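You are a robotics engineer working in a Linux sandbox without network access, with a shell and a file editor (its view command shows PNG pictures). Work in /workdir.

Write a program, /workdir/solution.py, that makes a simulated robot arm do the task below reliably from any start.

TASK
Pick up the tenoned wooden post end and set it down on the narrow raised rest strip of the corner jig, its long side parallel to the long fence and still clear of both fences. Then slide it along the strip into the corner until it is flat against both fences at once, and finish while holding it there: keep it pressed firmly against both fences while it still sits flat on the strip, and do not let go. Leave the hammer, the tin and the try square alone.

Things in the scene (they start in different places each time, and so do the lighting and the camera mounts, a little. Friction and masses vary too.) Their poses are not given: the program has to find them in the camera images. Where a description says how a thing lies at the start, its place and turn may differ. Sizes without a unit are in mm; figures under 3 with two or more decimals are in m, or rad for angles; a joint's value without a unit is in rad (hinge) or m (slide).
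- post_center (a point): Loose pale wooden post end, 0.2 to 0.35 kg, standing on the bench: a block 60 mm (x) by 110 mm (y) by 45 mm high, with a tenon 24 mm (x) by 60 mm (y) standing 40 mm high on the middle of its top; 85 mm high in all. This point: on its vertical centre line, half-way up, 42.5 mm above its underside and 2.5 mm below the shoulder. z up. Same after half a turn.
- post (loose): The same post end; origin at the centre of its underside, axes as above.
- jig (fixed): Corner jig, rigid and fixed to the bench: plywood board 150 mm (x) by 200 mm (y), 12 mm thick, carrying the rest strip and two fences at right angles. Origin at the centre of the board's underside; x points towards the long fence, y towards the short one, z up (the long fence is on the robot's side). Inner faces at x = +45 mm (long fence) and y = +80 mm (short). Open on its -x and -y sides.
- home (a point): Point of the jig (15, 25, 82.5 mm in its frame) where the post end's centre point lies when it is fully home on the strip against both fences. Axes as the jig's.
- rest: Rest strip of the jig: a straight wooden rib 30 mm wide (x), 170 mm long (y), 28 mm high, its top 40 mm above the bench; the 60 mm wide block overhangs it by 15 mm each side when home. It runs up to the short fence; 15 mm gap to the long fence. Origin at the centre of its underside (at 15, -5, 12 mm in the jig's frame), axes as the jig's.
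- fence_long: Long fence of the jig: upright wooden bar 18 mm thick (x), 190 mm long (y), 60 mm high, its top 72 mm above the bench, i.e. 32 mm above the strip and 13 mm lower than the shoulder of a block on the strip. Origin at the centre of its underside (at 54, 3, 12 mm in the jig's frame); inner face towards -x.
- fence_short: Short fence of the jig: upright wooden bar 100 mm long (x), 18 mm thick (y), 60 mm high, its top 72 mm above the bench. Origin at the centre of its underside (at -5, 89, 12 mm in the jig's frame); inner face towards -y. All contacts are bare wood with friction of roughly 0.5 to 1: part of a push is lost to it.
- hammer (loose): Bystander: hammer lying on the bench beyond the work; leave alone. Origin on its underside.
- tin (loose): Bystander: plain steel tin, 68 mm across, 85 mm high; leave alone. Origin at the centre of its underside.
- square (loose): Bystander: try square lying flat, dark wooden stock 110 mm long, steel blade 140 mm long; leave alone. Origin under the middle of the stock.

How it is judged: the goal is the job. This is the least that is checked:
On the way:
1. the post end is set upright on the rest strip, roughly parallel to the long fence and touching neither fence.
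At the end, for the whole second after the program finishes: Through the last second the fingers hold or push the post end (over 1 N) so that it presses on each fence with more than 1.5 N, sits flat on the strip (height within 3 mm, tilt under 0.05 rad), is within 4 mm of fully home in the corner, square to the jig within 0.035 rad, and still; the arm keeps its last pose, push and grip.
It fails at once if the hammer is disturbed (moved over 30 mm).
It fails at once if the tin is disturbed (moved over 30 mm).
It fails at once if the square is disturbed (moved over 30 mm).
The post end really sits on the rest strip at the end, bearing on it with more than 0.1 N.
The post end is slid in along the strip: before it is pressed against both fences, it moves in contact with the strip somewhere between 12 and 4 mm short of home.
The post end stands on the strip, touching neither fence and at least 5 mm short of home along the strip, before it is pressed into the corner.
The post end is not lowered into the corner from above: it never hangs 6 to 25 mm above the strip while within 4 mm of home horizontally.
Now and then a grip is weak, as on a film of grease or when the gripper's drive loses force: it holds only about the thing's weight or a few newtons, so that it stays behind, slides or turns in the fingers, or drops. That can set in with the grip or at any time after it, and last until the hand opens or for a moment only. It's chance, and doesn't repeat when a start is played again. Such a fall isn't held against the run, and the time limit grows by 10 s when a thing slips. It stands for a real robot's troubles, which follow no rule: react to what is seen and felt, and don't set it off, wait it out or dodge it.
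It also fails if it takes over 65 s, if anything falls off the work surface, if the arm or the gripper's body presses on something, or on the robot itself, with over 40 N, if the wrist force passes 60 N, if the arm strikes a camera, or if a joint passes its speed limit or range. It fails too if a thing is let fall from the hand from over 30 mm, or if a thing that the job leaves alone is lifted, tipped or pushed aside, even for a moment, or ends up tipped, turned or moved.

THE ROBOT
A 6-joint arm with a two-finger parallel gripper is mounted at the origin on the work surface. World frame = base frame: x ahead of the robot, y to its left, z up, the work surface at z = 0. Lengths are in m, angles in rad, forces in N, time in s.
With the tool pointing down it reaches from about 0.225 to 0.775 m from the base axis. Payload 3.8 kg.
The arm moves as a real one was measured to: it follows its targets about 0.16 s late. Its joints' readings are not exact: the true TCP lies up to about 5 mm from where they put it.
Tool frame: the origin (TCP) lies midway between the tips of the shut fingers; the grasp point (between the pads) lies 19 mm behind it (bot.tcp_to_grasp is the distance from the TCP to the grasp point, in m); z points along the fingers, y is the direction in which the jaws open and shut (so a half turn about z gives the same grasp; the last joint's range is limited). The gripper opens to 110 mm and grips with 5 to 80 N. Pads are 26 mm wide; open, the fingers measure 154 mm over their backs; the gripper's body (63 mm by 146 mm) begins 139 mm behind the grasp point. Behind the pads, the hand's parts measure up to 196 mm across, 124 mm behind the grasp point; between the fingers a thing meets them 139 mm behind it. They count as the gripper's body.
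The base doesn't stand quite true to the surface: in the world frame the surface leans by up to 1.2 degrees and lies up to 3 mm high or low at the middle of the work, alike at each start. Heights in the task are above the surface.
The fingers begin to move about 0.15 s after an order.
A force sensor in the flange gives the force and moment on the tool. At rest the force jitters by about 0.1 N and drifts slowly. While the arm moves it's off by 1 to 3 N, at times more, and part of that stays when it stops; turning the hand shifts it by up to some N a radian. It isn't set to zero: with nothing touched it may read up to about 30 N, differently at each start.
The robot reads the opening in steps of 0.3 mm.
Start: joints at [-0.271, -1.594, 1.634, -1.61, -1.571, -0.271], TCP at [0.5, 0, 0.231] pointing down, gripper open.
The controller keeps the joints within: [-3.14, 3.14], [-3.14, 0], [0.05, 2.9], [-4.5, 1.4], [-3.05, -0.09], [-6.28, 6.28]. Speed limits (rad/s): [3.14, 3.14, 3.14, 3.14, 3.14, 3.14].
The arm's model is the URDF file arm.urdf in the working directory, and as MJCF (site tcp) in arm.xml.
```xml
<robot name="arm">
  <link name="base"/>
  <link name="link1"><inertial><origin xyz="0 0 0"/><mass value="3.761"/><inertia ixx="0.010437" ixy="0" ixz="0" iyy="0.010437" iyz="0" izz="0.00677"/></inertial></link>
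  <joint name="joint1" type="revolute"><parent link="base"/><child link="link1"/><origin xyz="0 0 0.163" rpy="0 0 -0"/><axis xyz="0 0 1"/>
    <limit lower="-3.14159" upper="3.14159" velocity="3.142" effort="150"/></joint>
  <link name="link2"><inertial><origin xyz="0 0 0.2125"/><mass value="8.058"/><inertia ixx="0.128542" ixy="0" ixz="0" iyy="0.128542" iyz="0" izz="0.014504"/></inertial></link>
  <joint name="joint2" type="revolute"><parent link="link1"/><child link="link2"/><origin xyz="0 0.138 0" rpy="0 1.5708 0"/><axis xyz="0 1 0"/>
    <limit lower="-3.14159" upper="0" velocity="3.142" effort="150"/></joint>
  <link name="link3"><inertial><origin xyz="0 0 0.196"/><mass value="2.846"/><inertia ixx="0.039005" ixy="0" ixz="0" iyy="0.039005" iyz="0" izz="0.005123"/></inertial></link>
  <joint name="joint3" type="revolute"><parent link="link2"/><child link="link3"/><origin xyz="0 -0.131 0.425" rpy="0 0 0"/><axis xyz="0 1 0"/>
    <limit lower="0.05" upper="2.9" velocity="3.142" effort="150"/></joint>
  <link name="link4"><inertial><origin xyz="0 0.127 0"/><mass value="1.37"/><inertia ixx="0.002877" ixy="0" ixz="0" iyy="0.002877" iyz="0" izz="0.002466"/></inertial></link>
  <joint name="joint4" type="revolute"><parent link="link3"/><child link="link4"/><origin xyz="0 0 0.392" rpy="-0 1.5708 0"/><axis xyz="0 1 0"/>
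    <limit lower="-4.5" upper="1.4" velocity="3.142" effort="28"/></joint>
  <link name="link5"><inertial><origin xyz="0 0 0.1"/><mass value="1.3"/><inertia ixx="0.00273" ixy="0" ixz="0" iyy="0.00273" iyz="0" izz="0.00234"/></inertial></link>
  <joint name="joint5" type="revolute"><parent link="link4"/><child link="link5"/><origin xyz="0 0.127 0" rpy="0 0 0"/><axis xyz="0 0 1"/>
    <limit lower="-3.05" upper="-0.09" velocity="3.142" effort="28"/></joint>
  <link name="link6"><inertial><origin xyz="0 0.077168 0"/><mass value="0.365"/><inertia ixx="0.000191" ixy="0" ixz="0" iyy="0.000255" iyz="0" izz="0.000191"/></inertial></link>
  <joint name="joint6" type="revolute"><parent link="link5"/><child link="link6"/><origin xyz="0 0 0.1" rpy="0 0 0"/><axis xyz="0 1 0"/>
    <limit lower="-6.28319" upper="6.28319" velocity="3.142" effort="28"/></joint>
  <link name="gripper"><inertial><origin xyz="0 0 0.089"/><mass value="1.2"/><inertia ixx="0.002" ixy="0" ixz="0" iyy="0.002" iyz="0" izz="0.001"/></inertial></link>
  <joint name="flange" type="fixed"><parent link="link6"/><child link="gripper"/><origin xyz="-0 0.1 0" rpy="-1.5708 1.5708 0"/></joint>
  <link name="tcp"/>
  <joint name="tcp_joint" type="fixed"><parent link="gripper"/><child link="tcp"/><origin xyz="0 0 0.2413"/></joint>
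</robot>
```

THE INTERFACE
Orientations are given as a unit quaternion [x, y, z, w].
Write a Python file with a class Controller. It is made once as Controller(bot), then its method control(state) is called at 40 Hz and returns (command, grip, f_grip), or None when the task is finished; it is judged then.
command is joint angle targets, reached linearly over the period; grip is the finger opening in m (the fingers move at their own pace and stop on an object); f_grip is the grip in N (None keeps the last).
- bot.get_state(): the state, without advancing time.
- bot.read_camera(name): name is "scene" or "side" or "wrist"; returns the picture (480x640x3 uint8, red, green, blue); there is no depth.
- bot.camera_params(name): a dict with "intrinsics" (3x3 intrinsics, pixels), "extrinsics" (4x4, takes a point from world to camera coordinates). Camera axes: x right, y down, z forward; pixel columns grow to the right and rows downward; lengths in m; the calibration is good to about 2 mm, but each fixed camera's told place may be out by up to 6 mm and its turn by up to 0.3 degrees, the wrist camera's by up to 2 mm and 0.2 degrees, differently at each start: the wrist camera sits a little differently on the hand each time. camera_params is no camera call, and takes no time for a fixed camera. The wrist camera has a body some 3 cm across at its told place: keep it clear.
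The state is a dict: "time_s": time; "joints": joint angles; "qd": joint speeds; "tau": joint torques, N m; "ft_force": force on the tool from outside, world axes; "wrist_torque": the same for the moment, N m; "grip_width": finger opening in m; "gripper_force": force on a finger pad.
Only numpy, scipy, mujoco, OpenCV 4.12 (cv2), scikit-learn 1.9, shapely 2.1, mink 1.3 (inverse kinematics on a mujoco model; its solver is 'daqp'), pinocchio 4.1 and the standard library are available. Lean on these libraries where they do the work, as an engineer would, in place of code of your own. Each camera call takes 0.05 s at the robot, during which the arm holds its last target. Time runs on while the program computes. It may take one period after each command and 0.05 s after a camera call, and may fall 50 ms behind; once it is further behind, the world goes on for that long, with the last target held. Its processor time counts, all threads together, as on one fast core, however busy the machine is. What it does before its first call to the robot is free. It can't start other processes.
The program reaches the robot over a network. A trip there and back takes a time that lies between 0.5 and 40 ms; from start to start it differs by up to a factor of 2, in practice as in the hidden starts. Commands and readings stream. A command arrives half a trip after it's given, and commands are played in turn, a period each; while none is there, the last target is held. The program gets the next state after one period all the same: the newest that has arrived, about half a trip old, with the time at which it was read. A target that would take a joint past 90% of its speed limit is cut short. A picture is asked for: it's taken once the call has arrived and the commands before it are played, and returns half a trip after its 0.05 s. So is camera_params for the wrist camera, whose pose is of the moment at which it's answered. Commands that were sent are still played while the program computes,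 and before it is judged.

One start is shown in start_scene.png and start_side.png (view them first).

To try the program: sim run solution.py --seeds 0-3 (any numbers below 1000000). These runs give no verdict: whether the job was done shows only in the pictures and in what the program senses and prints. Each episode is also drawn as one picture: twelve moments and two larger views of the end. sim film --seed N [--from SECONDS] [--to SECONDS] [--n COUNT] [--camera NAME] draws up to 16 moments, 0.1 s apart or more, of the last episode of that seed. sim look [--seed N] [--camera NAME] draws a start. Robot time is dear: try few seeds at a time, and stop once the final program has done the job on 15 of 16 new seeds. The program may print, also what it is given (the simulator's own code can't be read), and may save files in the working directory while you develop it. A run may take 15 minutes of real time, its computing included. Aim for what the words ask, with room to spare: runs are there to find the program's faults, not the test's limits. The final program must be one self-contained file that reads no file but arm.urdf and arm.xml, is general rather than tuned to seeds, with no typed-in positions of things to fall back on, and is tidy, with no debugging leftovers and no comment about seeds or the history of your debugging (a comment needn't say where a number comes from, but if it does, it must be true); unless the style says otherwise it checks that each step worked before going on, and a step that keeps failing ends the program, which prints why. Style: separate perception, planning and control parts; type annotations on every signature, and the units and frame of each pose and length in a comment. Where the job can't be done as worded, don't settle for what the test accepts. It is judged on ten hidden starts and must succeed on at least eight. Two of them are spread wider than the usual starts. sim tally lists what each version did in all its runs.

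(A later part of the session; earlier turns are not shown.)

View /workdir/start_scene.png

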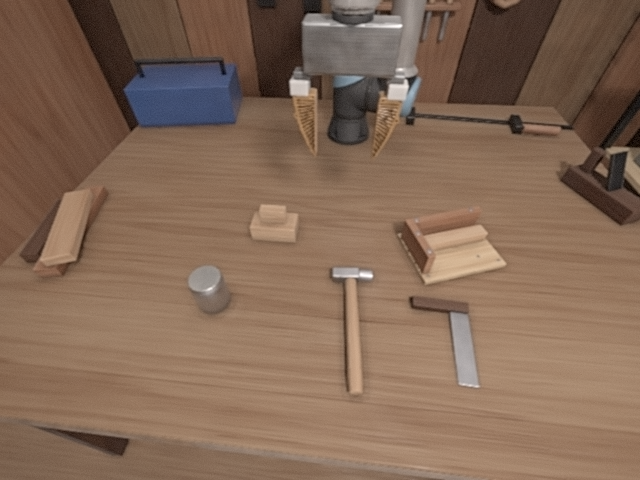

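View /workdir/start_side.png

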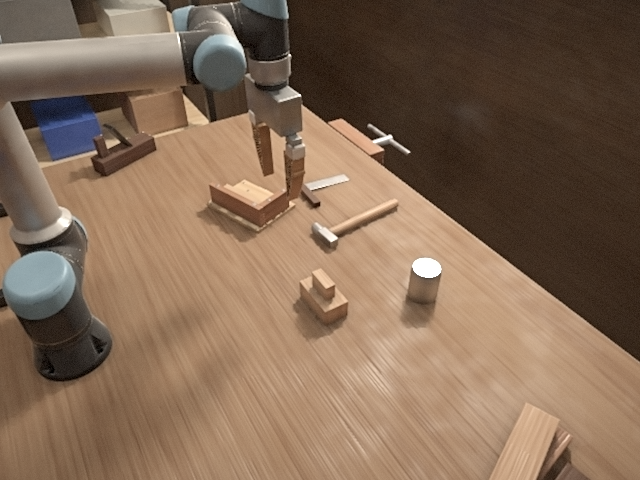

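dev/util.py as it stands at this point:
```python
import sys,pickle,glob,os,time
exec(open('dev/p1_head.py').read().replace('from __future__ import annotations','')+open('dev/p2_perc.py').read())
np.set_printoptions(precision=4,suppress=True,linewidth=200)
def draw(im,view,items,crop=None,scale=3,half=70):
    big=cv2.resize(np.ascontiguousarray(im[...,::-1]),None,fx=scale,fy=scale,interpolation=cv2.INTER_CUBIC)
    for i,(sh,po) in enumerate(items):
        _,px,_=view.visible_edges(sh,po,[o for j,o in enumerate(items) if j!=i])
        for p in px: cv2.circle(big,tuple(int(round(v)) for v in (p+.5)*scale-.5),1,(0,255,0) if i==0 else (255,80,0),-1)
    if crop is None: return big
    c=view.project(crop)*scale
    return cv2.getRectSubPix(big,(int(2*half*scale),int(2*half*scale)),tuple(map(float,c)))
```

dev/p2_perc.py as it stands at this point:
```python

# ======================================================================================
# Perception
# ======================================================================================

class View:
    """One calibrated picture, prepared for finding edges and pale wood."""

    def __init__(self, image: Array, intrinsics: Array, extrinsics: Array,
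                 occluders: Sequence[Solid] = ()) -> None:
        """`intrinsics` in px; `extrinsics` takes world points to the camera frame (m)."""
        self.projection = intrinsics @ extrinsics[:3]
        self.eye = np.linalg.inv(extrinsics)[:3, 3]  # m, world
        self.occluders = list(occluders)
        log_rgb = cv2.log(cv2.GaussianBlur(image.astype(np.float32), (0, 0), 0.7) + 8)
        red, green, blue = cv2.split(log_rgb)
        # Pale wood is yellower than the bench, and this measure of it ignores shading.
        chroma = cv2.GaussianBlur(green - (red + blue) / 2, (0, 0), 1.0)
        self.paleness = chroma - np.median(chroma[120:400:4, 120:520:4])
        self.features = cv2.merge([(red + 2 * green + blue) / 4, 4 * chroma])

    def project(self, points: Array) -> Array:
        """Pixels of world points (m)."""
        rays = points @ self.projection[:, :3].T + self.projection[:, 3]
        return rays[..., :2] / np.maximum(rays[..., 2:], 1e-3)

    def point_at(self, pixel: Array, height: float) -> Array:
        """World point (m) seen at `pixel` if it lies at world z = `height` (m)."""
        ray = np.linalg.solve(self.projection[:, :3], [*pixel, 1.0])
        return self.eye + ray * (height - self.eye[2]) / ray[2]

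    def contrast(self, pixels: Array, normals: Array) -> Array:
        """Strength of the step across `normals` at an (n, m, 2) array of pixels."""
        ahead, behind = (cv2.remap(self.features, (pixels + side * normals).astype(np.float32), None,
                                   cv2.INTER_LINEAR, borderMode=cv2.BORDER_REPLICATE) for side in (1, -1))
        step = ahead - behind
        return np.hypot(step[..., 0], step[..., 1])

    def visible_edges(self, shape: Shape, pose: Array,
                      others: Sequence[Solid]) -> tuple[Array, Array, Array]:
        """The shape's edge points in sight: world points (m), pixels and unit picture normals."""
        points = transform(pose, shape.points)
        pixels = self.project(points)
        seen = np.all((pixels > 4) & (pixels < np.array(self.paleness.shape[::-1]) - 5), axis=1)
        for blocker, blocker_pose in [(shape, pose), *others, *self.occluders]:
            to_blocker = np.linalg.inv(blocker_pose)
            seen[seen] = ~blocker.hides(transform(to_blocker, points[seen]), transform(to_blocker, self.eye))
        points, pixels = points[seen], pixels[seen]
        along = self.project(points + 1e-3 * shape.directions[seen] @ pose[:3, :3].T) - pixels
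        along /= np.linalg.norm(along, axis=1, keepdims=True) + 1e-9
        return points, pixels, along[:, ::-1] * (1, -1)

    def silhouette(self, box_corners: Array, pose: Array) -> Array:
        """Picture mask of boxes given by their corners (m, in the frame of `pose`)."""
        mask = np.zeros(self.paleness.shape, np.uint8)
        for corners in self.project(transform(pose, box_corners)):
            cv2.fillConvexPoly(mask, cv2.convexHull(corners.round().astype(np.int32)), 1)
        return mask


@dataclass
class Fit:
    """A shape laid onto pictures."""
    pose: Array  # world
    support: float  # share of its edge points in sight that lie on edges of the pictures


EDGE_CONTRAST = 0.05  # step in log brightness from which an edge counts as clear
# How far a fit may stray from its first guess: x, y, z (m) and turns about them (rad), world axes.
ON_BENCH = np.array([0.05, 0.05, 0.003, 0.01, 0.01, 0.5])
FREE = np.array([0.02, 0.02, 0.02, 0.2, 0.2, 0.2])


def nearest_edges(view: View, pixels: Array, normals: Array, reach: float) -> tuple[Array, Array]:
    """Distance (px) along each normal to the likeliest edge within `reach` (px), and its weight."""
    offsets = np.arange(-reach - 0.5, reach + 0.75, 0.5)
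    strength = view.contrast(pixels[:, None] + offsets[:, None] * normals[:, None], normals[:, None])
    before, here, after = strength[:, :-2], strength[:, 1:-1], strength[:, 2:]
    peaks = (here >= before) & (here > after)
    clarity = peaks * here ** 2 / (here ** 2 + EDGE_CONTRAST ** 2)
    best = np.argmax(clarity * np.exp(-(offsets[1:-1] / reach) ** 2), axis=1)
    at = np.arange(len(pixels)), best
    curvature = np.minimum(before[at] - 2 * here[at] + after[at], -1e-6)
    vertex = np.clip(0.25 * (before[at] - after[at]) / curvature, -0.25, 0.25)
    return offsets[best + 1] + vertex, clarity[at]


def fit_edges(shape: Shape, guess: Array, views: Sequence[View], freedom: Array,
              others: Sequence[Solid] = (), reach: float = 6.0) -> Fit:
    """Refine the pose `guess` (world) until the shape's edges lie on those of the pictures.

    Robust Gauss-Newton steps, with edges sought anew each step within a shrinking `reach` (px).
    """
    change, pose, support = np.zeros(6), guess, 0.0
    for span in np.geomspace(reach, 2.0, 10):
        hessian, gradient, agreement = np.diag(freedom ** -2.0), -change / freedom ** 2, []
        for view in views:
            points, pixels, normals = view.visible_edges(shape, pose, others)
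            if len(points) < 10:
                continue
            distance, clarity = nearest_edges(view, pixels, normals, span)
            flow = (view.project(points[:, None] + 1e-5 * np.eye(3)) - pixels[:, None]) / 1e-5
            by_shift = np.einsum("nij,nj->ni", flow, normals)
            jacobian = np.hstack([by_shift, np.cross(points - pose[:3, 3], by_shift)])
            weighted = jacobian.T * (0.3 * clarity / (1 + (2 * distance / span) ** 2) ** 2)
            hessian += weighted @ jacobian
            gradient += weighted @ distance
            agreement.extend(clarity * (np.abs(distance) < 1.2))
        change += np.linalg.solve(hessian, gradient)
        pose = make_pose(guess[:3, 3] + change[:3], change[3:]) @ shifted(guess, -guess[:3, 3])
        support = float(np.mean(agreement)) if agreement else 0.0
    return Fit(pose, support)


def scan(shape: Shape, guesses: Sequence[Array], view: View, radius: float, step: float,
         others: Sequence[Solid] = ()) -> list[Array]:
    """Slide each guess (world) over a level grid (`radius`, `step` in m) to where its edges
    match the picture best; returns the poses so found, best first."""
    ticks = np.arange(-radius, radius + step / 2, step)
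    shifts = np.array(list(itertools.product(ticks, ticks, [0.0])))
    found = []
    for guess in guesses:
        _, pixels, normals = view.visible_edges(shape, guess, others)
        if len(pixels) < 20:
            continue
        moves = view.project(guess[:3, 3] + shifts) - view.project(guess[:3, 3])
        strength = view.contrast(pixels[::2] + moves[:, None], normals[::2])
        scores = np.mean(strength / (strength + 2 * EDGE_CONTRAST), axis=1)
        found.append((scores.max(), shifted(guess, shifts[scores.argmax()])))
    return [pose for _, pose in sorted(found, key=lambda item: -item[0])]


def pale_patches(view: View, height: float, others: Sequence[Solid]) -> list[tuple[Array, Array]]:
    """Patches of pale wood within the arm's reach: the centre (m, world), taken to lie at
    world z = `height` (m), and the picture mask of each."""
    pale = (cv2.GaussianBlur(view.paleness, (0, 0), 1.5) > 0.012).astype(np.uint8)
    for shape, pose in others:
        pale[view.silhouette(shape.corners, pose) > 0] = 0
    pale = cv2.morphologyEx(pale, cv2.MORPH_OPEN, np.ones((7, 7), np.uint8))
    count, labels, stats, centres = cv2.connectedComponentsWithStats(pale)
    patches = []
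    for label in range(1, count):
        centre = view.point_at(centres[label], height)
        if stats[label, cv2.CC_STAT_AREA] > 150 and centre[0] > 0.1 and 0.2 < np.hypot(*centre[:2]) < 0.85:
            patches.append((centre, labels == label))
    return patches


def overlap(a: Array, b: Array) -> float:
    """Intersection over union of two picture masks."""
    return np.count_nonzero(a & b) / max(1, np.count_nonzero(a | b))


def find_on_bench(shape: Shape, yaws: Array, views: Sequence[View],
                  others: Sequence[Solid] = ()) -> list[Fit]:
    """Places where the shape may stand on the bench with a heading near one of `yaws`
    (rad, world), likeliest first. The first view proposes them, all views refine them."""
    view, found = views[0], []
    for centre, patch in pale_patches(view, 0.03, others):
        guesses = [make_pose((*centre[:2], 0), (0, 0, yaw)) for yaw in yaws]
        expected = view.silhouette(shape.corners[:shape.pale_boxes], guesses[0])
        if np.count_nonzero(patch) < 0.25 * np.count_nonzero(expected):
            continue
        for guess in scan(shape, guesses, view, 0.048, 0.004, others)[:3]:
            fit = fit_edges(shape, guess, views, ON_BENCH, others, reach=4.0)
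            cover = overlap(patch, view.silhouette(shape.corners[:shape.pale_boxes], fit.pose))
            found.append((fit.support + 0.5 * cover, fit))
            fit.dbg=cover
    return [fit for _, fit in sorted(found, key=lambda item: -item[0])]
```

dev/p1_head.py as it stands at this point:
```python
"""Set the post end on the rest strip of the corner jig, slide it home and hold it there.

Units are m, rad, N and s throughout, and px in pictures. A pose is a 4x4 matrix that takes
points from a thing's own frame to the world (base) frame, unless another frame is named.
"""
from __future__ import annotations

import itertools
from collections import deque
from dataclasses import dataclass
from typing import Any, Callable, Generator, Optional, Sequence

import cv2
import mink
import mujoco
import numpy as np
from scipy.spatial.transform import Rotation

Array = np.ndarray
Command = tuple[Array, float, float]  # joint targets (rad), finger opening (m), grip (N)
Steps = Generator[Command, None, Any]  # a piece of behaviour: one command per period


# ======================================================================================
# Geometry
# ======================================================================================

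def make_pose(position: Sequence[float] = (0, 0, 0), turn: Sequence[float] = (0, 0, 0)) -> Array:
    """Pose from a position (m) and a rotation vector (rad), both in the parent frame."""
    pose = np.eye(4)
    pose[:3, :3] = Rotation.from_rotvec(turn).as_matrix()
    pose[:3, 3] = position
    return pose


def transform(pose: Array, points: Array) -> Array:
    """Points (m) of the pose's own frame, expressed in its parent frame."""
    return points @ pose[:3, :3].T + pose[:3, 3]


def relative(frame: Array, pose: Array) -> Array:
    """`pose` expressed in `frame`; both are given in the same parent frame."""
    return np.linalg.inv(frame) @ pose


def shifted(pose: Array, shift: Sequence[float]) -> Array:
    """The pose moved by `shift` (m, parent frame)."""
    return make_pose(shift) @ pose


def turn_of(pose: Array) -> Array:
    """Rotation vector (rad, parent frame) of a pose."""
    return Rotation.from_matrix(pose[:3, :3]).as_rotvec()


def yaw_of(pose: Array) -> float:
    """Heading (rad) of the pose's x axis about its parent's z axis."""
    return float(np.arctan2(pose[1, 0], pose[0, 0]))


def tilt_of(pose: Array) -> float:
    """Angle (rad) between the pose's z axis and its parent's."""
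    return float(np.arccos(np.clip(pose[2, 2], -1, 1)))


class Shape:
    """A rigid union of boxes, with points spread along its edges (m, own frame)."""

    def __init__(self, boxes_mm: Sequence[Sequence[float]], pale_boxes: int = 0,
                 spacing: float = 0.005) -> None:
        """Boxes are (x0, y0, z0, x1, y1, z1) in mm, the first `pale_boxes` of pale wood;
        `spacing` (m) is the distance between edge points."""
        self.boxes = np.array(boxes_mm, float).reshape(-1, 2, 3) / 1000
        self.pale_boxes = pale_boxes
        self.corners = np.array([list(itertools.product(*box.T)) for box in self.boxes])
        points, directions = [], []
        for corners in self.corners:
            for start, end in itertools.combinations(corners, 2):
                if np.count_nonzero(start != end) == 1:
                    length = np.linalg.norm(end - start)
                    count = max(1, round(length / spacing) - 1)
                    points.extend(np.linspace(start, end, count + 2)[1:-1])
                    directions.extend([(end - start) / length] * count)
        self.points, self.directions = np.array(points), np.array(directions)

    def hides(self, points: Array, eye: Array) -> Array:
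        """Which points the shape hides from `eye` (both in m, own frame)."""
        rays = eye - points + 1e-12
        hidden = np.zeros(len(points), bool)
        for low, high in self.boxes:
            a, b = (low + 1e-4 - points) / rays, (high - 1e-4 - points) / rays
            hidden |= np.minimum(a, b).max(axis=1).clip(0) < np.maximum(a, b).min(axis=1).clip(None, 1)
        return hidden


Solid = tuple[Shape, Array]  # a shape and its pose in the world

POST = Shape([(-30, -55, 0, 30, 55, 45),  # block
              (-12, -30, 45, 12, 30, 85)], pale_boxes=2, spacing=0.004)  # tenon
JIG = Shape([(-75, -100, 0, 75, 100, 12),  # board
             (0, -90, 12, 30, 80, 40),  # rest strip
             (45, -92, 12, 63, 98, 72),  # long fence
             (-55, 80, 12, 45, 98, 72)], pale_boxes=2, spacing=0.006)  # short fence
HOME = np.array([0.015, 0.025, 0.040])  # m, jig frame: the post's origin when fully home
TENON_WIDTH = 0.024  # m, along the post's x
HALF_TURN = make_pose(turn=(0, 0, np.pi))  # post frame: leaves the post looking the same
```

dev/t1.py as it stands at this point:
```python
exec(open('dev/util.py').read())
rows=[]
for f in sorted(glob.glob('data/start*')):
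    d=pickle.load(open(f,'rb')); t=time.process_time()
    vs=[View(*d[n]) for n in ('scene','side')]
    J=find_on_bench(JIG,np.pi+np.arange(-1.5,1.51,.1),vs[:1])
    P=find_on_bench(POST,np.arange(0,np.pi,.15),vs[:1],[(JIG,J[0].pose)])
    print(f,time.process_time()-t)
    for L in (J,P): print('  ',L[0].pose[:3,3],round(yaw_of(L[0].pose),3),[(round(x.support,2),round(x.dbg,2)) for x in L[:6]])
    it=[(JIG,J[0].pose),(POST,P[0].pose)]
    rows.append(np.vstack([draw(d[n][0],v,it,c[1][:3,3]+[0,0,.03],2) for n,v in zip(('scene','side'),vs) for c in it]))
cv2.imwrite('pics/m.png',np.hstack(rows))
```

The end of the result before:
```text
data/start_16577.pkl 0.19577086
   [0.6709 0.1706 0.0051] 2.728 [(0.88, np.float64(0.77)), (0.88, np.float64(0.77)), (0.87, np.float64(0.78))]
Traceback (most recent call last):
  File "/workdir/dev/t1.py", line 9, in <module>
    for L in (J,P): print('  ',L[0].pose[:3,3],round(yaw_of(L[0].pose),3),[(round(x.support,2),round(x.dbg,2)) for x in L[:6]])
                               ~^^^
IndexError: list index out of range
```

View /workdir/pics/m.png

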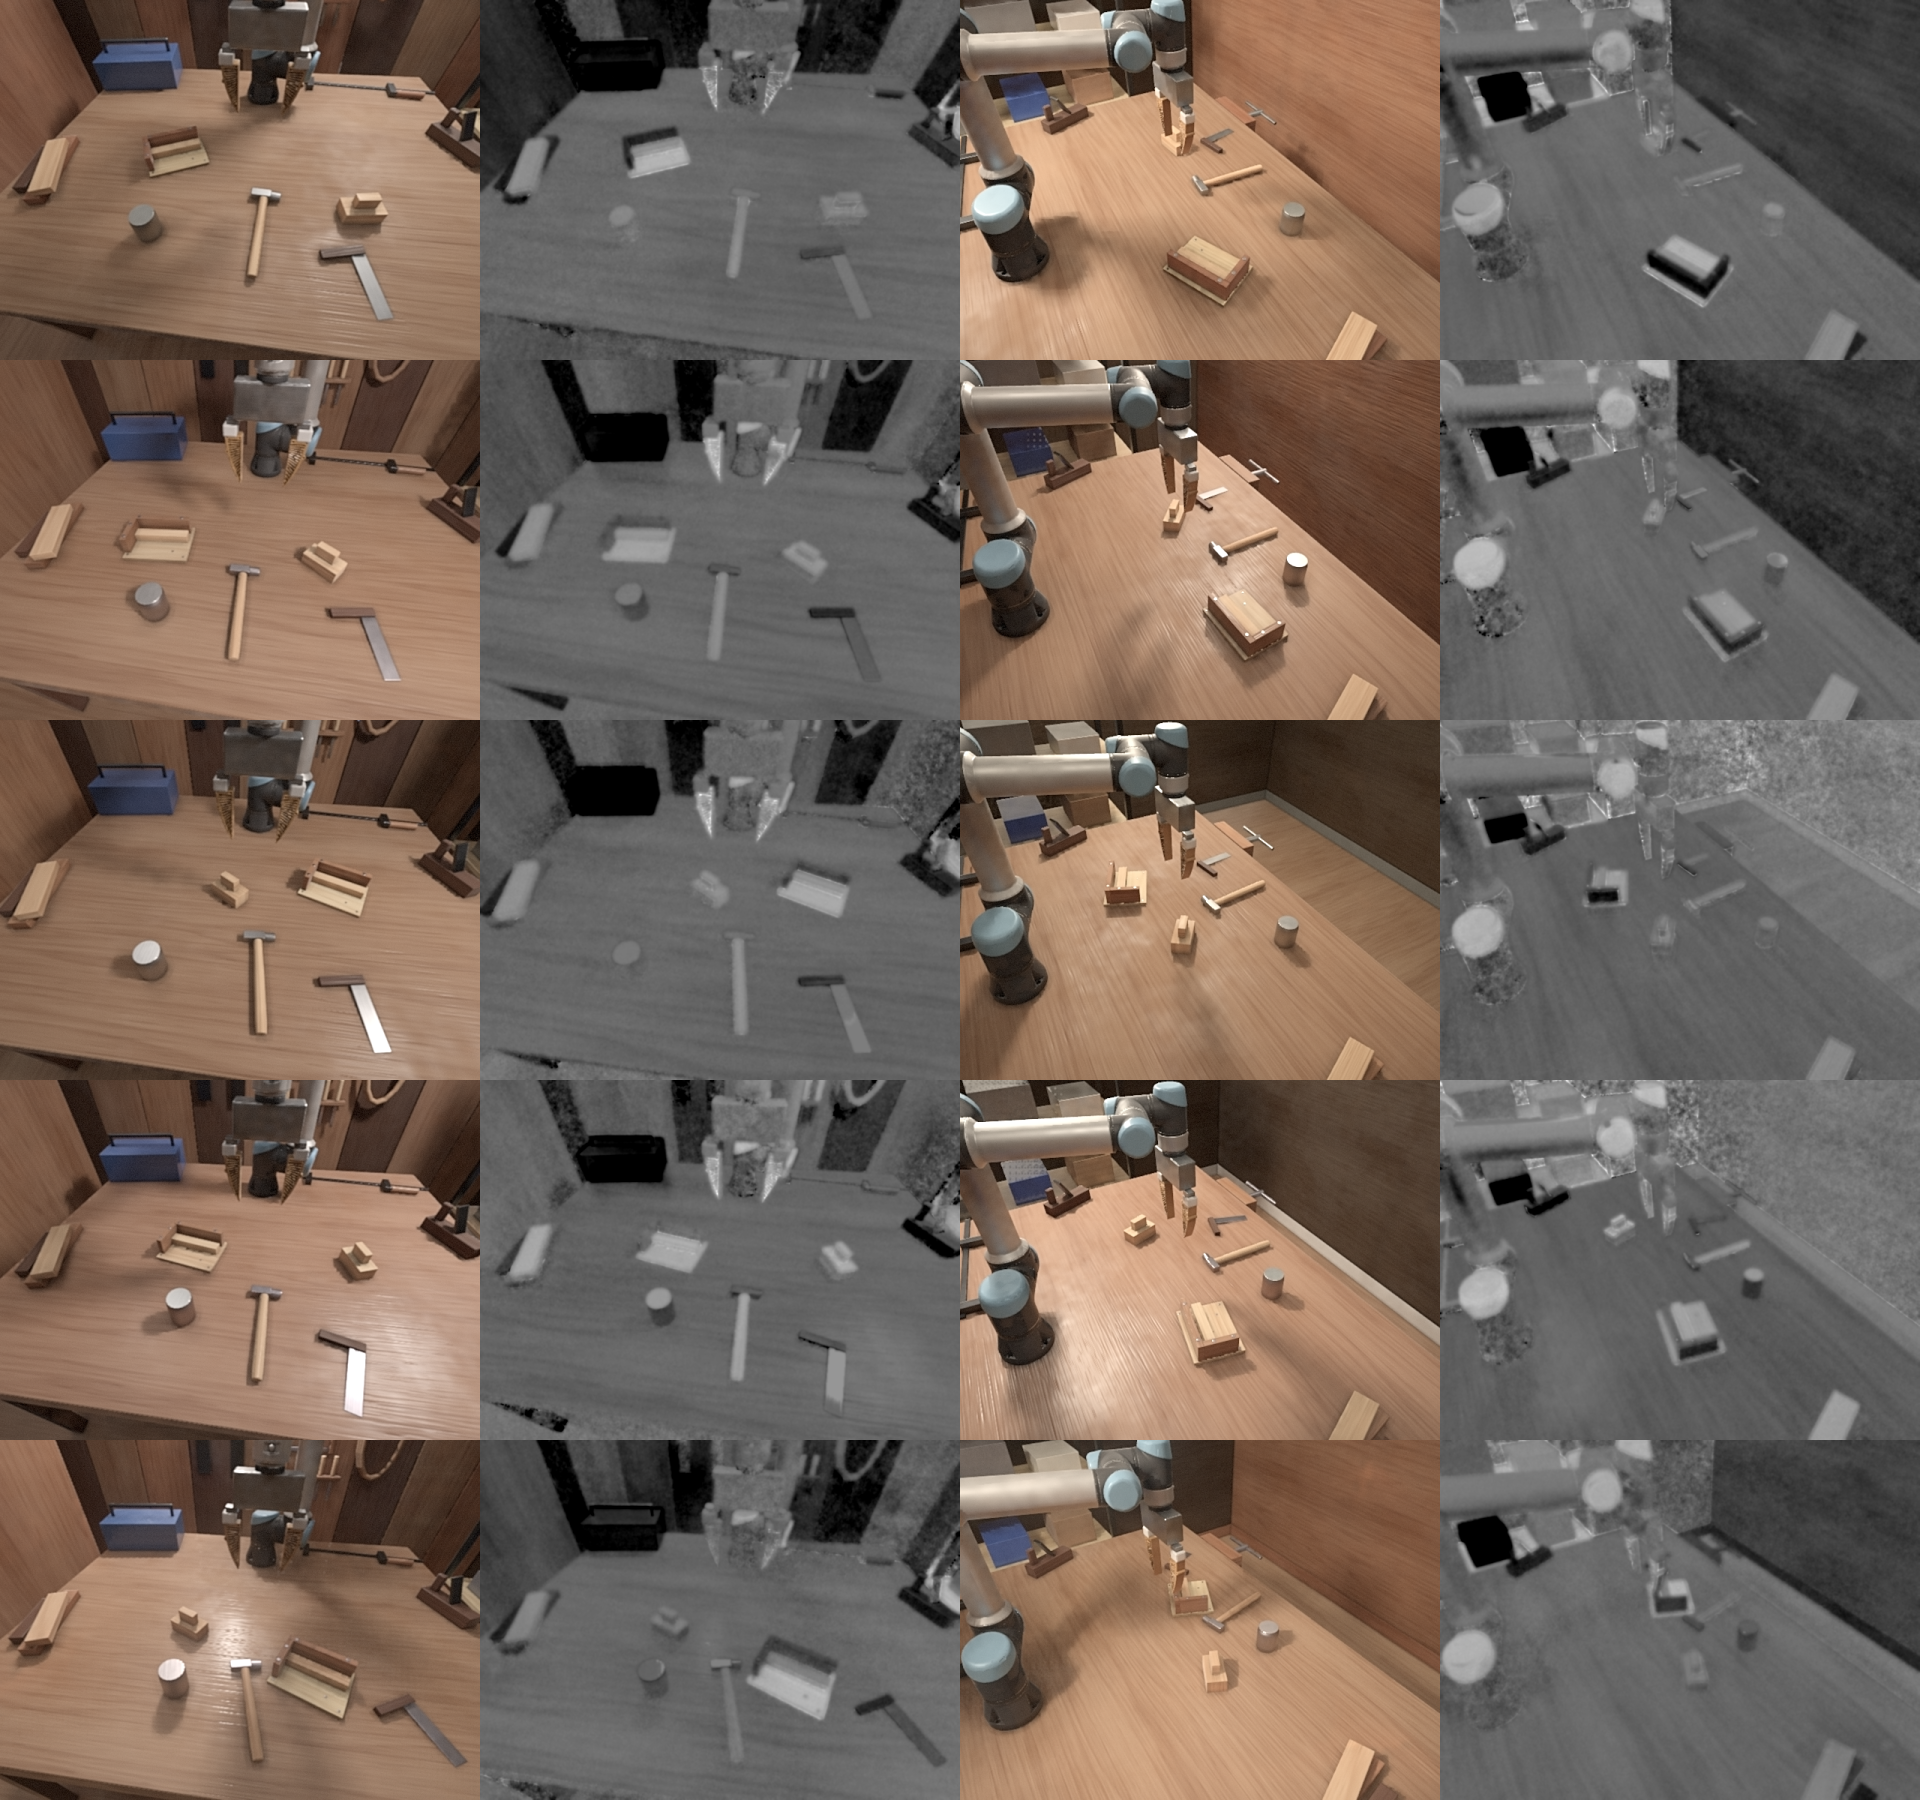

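```bash
cd /workdir; python3 - <<'E'
s=open('dev/p2_perc.py').read()
s=s[:s.index('def pale_patches')]
s=s.replace('''        chroma = cv2.GaussianBlur(green - (red + blue) / 2, (0, 0), 1.0)
        self.paleness = chroma - np.median(chroma[120:400:4, 120:520:4])
        self.features = cv2.merge([(red + 2 * green + blue) / 4, 4 * chroma])
''','''        self.paleness = cv2.GaussianBlur(green - (red + blue) / 2, (0, 0), 1.0)
        self.features = cv2.merge([(red + 2 * green + blue) / 4, 4 * self.paleness])
''')
s+='''def pale_spots(view: View, others: Sequence[Solid], count: int = 6) -> list[Array]:
    """The palest spots within the arm's reach that `others` don't explain (m, world)."""
    small = cv2.resize(view.paleness, None, fx=1 / 8, fy=1 / 8, interpolation=cv2.INTER_AREA)
    pale = view.paleness - cv2.resize(ndimage.median_filter(small, 21), view.paleness.shape[::-1])
    for shape, pose in [*others, *view.occluders]:
        pale[cv2.dilate(view.silhouette(shape.corners, pose), np.ones((5, 5), np.uint8)) > 0] = 0
    pale = cv2.GaussianBlur(pale, (0, 0), 9)
    rows, columns = np.nonzero((pale == ndimage.maximum_filter(pale, 31)) & (pale > 0))
    order = np.argsort(-pale[rows, columns])
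    spots = [view.point_at(np.array([columns[i], rows[i]]), 0.035) for i in order]
    return [spot for spot in spots if spot[0] > 0.1 and 0.2 < np.hypot(*spot[:2]) < 0.85][:count]


def pale_match(shape: Shape, pose: Array, view: View) -> float:
    """Correlation of the picture's paleness with the outline of the shape's pale parts at `pose`."""
    mask = view.silhouette(shape.corners[:shape.pale_boxes], pose)
    around = cv2.dilate(mask, np.ones((21, 21), np.uint8)) > 0
    return float(np.corrcoef(mask[around], view.paleness[around])[0, 1]) if mask.any() else 0.0


def find_on_bench(shape: Shape, stances: Sequence[Array], view: View,
                  others: Sequence[Solid] = ()) -> list[Fit]:
    """Where the shape may rest on the bench, likeliest first. `stances` are the poses (world)
    to try, each given as if the shape rested at the world's origin."""
    radius = 0.3 * np.ptp(shape.corners[..., 1])  # m
    found = []
    for spot in pale_spots(view, others):
        guesses = [shifted(stance, (*spot[:2], 0)) for stance in stances]
        for guess in scan(shape, guesses, view, radius, 0.004, others)[:3]:
            fit = fit_edges(shape, guess, [view], ON_BENCH, others, reach=4.0)
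            found.append(Fit(fit.pose, (fit.support + pale_match(shape, fit.pose, view)) / 2))
    return sorted(found, key=lambda fit: -fit.support)

'''
open('dev/p2_perc.py','w').write(s)
s=open('dev/p1_head.py').read().replace('from scipy.spatial','from scipy import ndimage\nfrom scipy.spatial')
open('dev/p1_head.py','w').write(s)
E
cat > dev/t1.py <<'E'
exec(open('dev/util.py').read())
cv2.setNumThreads(1)
rows=[]
for f in sorted(glob.glob('data/start*')):
    d=pickle.load(open(f,'rb')); t=time.process_time()
    vs=[View(*d[n]) for n in ('scene','side')]
    J=find_on_bench(JIG,[make_pose(turn=(0,0,y)) for y in np.pi+np.arange(-1.5,1.51,.1)],vs[0])
    P=find_on_bench(POST,[make_pose(turn=(0,0,y)) for y in np.arange(0,np.pi,.15)],vs[0],[(JIG,J[0].pose)])
    print(f,time.process_time()-t)
    for L in (J,P): print('  ',L[0].pose[:3,3],round(yaw_of(L[0].pose),3),[round(x.support,2) for x in L[:6]])
    it=[(JIG,J[0].pose),(POST,P[0].pose)]
    rows.append(np.vstack([draw(d[n][0],v,it,c[1][:3,3]+[0,0,.03],2) for n,v in zip(('scene','side'),vs) for c in it]))
cv2.imwrite('pics/m.png',np.hstack(rows))
E
OMP_NUM_THREADS=1 python3 dev/t1.py
```

View /workdir/pics/m.png

```text
data/start_16577.pkl 1.7575258450000002
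   [0.6708 0.1707 0.0049] 2.729 [0.79, 0.78, 0.76, 0.38, 0.37, 0.33]
   [ 0.6236 -0.0558  0.    ] 0.171 [0.42, 0.4, 0.36, 0.36, 0.36, 0.36]
data/start_17832.pkl 1.6955274550000001
   [0.4197 0.2828 0.0007] 2.743 [0.78, 0.77, 0.77, 0.35, 0.34, 0.33]
   [ 0.4851 -0.0668  0.    ] 2.501 [0.77, 0.77, 0.77, 0.37, 0.37, 0.35]
data/start_25719.pkl 1.7885478760000004
   [ 0.5069 -0.152   0.0012] 2.867 [0.74, 0.74, 0.74, 0.27, 0.26, 0.25]
   [0.521  0.3431 0.0016] 1.413 [0.76, 0.76, 0.75, 0.46, 0.45, 0.39]
data/start_45389.pkl 1.654390103
   [0.6117 0.1023 0.0022] 3.027 [0.8, 0.8, 0.8, 0.23, 0.21, 0.21]
   [ 0.6334 -0.1724  0.0007] 0.481 [0.78, 0.78, 0.78, 0.25, 0.21, 0.2]
data/start_49667.pkl 1.6482090370000009
   [ 0.4806 -0.226  -0.0005] 2.936 [0.8, 0.79, 0.79, 0.3, 0.3, 0.3]
   [0.4813 0.3269 0.    ] 1.901 [0.82, 0.81, 0.8, 0.31, 0.25, 0.24]
data/start_74836.pkl 1.7905891230000002
   [ 0.4576 -0.2818 -0.0032] -2.687 [0.77, 0.77, 0.77, 0.35, 0.34, 0.31]
   [ 0.6344  0.299  -0.0002] 0.166 [0.82, 0.82, 0.82, 0.46, 0.45, 0.45]
data/start_9176.pkl 1.8484269520000005
   [ 0.5503 -0.3116 -0.0015] -3.049 [0.78, 0.78, 0.77, 0.39, 0.28, 0.26]
   [ 0.5723  0.2013 -0.0002] 2.44 [0.78, 0.77, 0.77, 0.42, 0.4, 0.37]
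```

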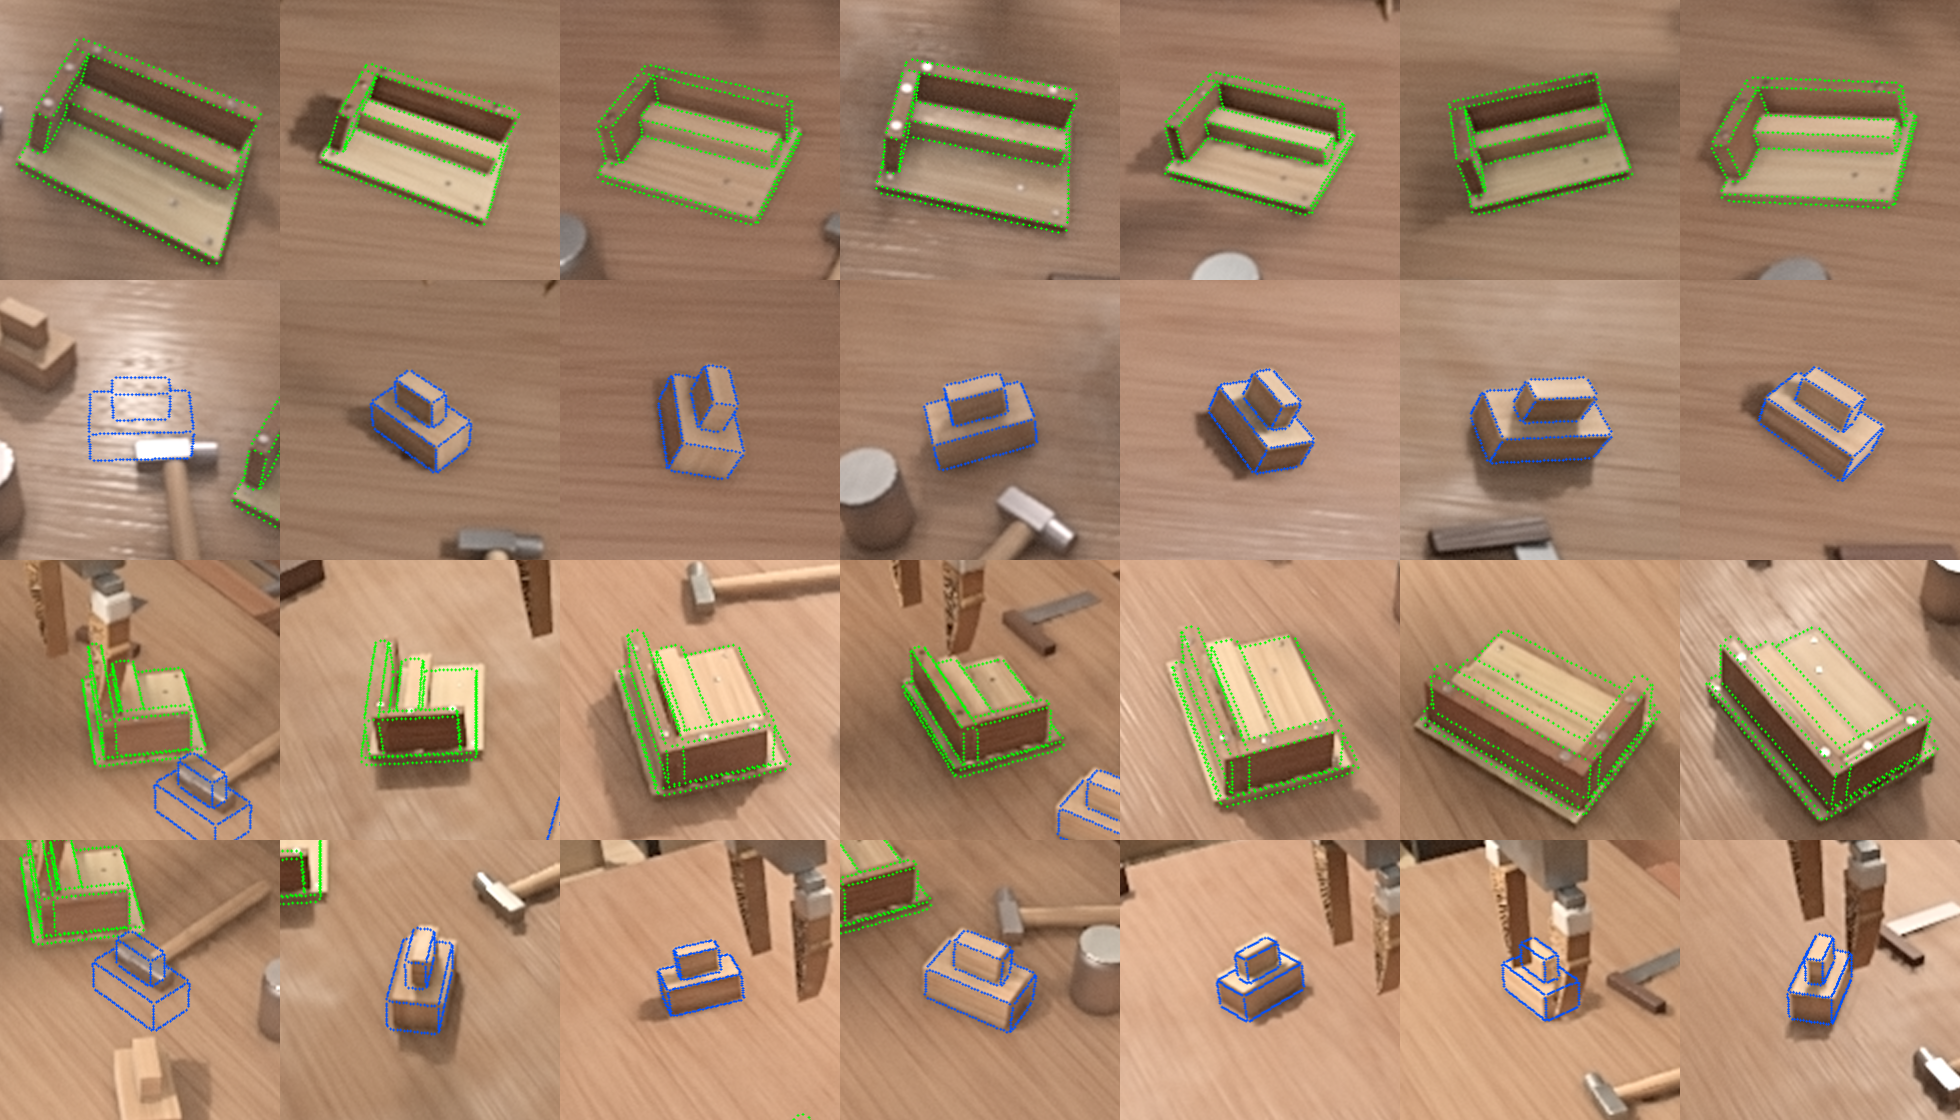

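```bash
cd /workdir; cat > dev/t2.py <<'E'
exec(open('dev/util.py').read())
d=pickle.load(open('data/start_16577.pkl','rb')); v=View(*d['scene'])
J=find_on_bench(JIG,[make_pose(turn=(0,0,y)) for y in np.pi+np.arange(-1.5,1.51,.1)],v)
for s in pale_spots(v,[(JIG,J[0].pose)],12): print(s,v.project(s))
p=v.paleness-np.median(v.paleness)
cv2.imwrite('pics/m.png',np.hstack([d['scene'][0][...,::-1],cv2.cvtColor(np.clip(100+p*3000,0,255).astype(np.uint8),8)]))
print(v.point_at(np.array([253,246]),.035))
E
python3 dev/t2.py
```

View /workdir/pics/m.png

```text
[ 0.2523 -0.6854  0.035 ] [130. 172.]
[0.2447 0.4348 0.035 ] [491. 202.]
[ 0.6466 -0.0429  0.035 ] [314. 290.]
[ 0.5916 -0.0658  0.035 ] [307. 270.]
[ 0.4733 -0.2495  0.035 ] [243. 229.]
[0.4345 0.4548 0.035 ] [521. 246.]
[0.4827 0.5571 0.035 ] [573. 264.]
[ 0.2444 -0.1871  0.035 ] [284. 184.]
[0.4419 0.0669 0.035 ] [366. 233.]
[ 0.4687 -0.4675  0.035 ] [163. 220.]
[ 0.594  -0.3252  0.035 ] [196. 259.]
[0.6668 0.5103 0.035 ] [593. 329.]
[ 0.532 -0.207  0.035]
```

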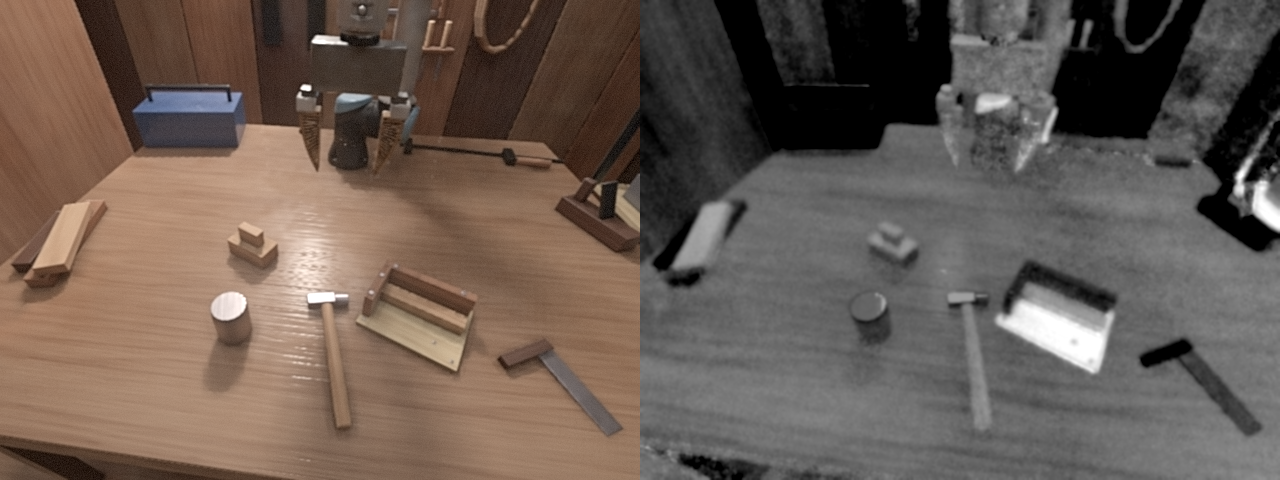

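```bash
cd /workdir; python3 - <<'E'
s=open('dev/p2_perc.py').read()
s=s[:s.index('def pale_spots')]
s=s.replace('''        # Pale wood is yellower than the bench, and this measure of it ignores shading.
''','''        # Yellowish against reddish: tells one wood from another and ignores shadows.
''').replace('paleness','tint').replace('edges and pale wood','things by their edges and tint')
s=s.replace('''    def silhouette(self, box_corners: Array, pose: Array) -> Array:
        """Picture mask of boxes given by their corners (m, in the frame of `pose`)."""''','''    def silhouette(self, shape: Shape, pose: Array) -> Array:
        """Picture mask of the shape at `pose` (world)."""''').replace('box_corners','shape.corners')
s+='''def oddness(view: View, others: Sequence[Solid]) -> Array:
    """How much each pixel's tint differs from the bench around it; zero on known things."""
    small = cv2.resize(view.tint, None, fx=1 / 8, fy=1 / 8, interpolation=cv2.INTER_AREA)
    odd = np.abs(view.tint - cv2.resize(ndimage.median_filter(small, 21), view.tint.shape[::-1]))
    for shape, pose in [*others, *view.occluders]:
        odd[cv2.dilate(view.silhouette(shape, pose), np.ones((7, 7), np.uint8)) > 0] = 0
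    return odd


def odd_spots(view: View, odd: Array, count: int) -> list[Array]:
    """The `count` strongest spots of the oddness picture within the arm's reach (m, world)."""
    blurred = cv2.GaussianBlur(odd, (0, 0), 9)
    rows, columns = np.nonzero((blurred == ndimage.maximum_filter(blurred, 31)) & (blurred > 0))
    order = np.argsort(-blurred[rows, columns])
    spots = [view.point_at(np.array([columns[i], rows[i]]), 0.035) for i in order]
    return [spot for spot in spots if spot[0] > 0.1 and 0.2 < np.hypot(*spot[:2]) < 0.85][:count]


def outline_match(mask: Array, odd: Array) -> float:
    """Correlation of a silhouette with the oddness picture, in and around the silhouette."""
    around = cv2.dilate(mask, np.ones((21, 21), np.uint8)) > 0
    if not mask.any() or not odd[around].any():
        return 0.0
    return float(np.corrcoef(mask[around], odd[around])[0, 1])


def find_on_bench(shape: Shape, stances: Sequence[Array], view: View, witness: View,
                  others: Sequence[Solid], spot_count: int) -> list[Array]:
    """Distinct poses (world) in which the shape may rest on the bench, likeliest first.

    `stances` are the poses (world) to try, each as if the shape rested at the world's origin.
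    `view` proposes the places and `witness`, a second camera, has a say in their order.
    """
    odd = oddness(view, others)
    radius = 0.02 + 0.2 * np.ptp(shape.corners[..., 1])  # m
    found = []
    for spot in odd_spots(view, odd, spot_count):
        guesses = [shifted(stance, (*spot[:2], 0)) for stance in stances]
        for guess in scan(shape, guesses, view, radius, 0.004, others)[:2]:
            fit = fit_edges(shape, guess, [view], ON_BENCH, others, reach=4.0)
            second = fit_edges(shape, fit.pose, [witness], SHIFTED_A_LITTLE, others, reach=8.0)
            score = fit.support + outline_match(view.silhouette(shape, fit.pose), odd) + second.support / 2
            found.append((score, fit.pose))
    distinct: list[Array] = []
    for score, pose in sorted(found, key=lambda item: -item[0]):
        if all(np.linalg.norm(pose[:3, 3] - other[:3, 3]) > 0.03 for other in distinct):
            distinct.append(pose)
            if len(distinct)<3: print('   cand',round(score,2),pose[:3,3],round(yaw_of(pose),2)) #DBG
    return distinct

'''
s=s.replace('FREE = ','SHIFTED_A_LITTLE = np.array([0.006, 0.006, 0.003, 0.005, 0.005, 0.02])\nFREE = ')
open('dev/p2_perc.py','w').write(s)
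s=open('dev/p1_head.py').read()
s=s.replace(', pale_boxes=2','').replace('        self.pale_boxes = pale_boxes\n','').replace(''' pale_boxes: int = 0,
                 spacing''',' spacing').replace('''in mm, the first `pale_boxes` of pale wood;
        `spacing` (m) is the distance between edge points.''','in mm; edge points lie `spacing` (m) apart.')
open('dev/p1_head.py','w').write(s)
E
cat > dev/t1.py <<'E'
exec(open('dev/util.py').read())
cv2.setNumThreads(1)
for f in sorted(glob.glob('data/start*')):
    d=pickle.load(open(f,'rb')); t=time.process_time()
    vs=[View(*d[n]) for n in ('scene','side')]
    J=find_on_bench(JIG,[make_pose(turn=(0,0,y)) for y in np.pi+np.arange(-1.5,1.51,.1)],*vs,[],4)
    P=find_on_bench(POST,[make_pose(turn=(0,0,y)) for y in np.arange(0,np.pi,.15)],*vs,[(JIG,J[0])],10)
    print(f,time.process_time()-t)
E
OMP_NUM_THREADS=1 python3 dev/t1.py
```

```text
   cand 1.96 [0.6708 0.1707 0.0049] 2.73
   cand 1.35 [ 0.2628  0.7426 -0.0003] 2.11
   cand 1.88 [ 0.5256 -0.2104  0.    ] 2.68
   cand 1.41 [0.3181 0.7328 0.0002] 2.0
data/start_16577.pkl 1.767482304
   cand 1.94 [0.4195 0.2831 0.0004] 2.74
   cand 1.35 [ 0.2767  0.7522 -0.0001] 1.91
   cand 1.93 [ 0.4851 -0.0667  0.0001] 2.5
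   cand 1.43 [ 0.2396  0.6907 -0.0004] 1.85
data/start_17832.pkl 1.7691244499999996
   cand 1.67 [ 0.5069 -0.1521  0.0012] 2.87
   cand 1.23 [0.2952 0.7473 0.0005] 1.95
   cand 2.01 [0.521  0.3431 0.0016] 1.41
   cand 1.65 [0.3283 0.7339 0.0002] 1.98
data/start_25719.pkl 1.731357033
   cand 2.04 [0.6117 0.1023 0.0022] 3.03
   cand 1.31 [ 0.2809  0.7553 -0.0004] 1.98
   cand 1.83 [ 0.6334 -0.1724  0.0007] 0.48
   cand 1.36 [ 0.3384  0.7339 -0.0005] 2.0
data/start_45389.pkl 1.7233415200000008
   cand 1.76 [ 0.4805 -0.226  -0.0006] 2.94
   cand 1.35 [0.273  0.7268 0.0006] 2.04
   cand 2.03 [0.4815 0.3268 0.    ] 1.88
   cand 1.4 [0.2511 0.6897 0.0001] 1.97
data/start_49667.pkl 1.6565667680000002
   cand 1.89 [ 0.4574 -0.2816 -0.0033] -2.69
   cand 1.19 [ 0.3095  0.742  -0.0003] 2.03
   cand 1.95 [ 0.6345  0.299  -0.0002] 0.17
   cand 1.42 [0.3615 0.734  0.0001] 1.99
data/start_74836.pkl 1.6075515639999995
   cand 1.86 [ 0.5502 -0.3116 -0.0016] -3.05
   cand 1.29 [ 0.2776  0.7278 -0.0003] 2.02
   cand 1.97 [ 0.572   0.2013 -0.0003] 2.44
   cand 1.66 [ 0.3585  0.7354 -0.    ] 1.99
data/start_9176.pkl 1.5729641389999998
```

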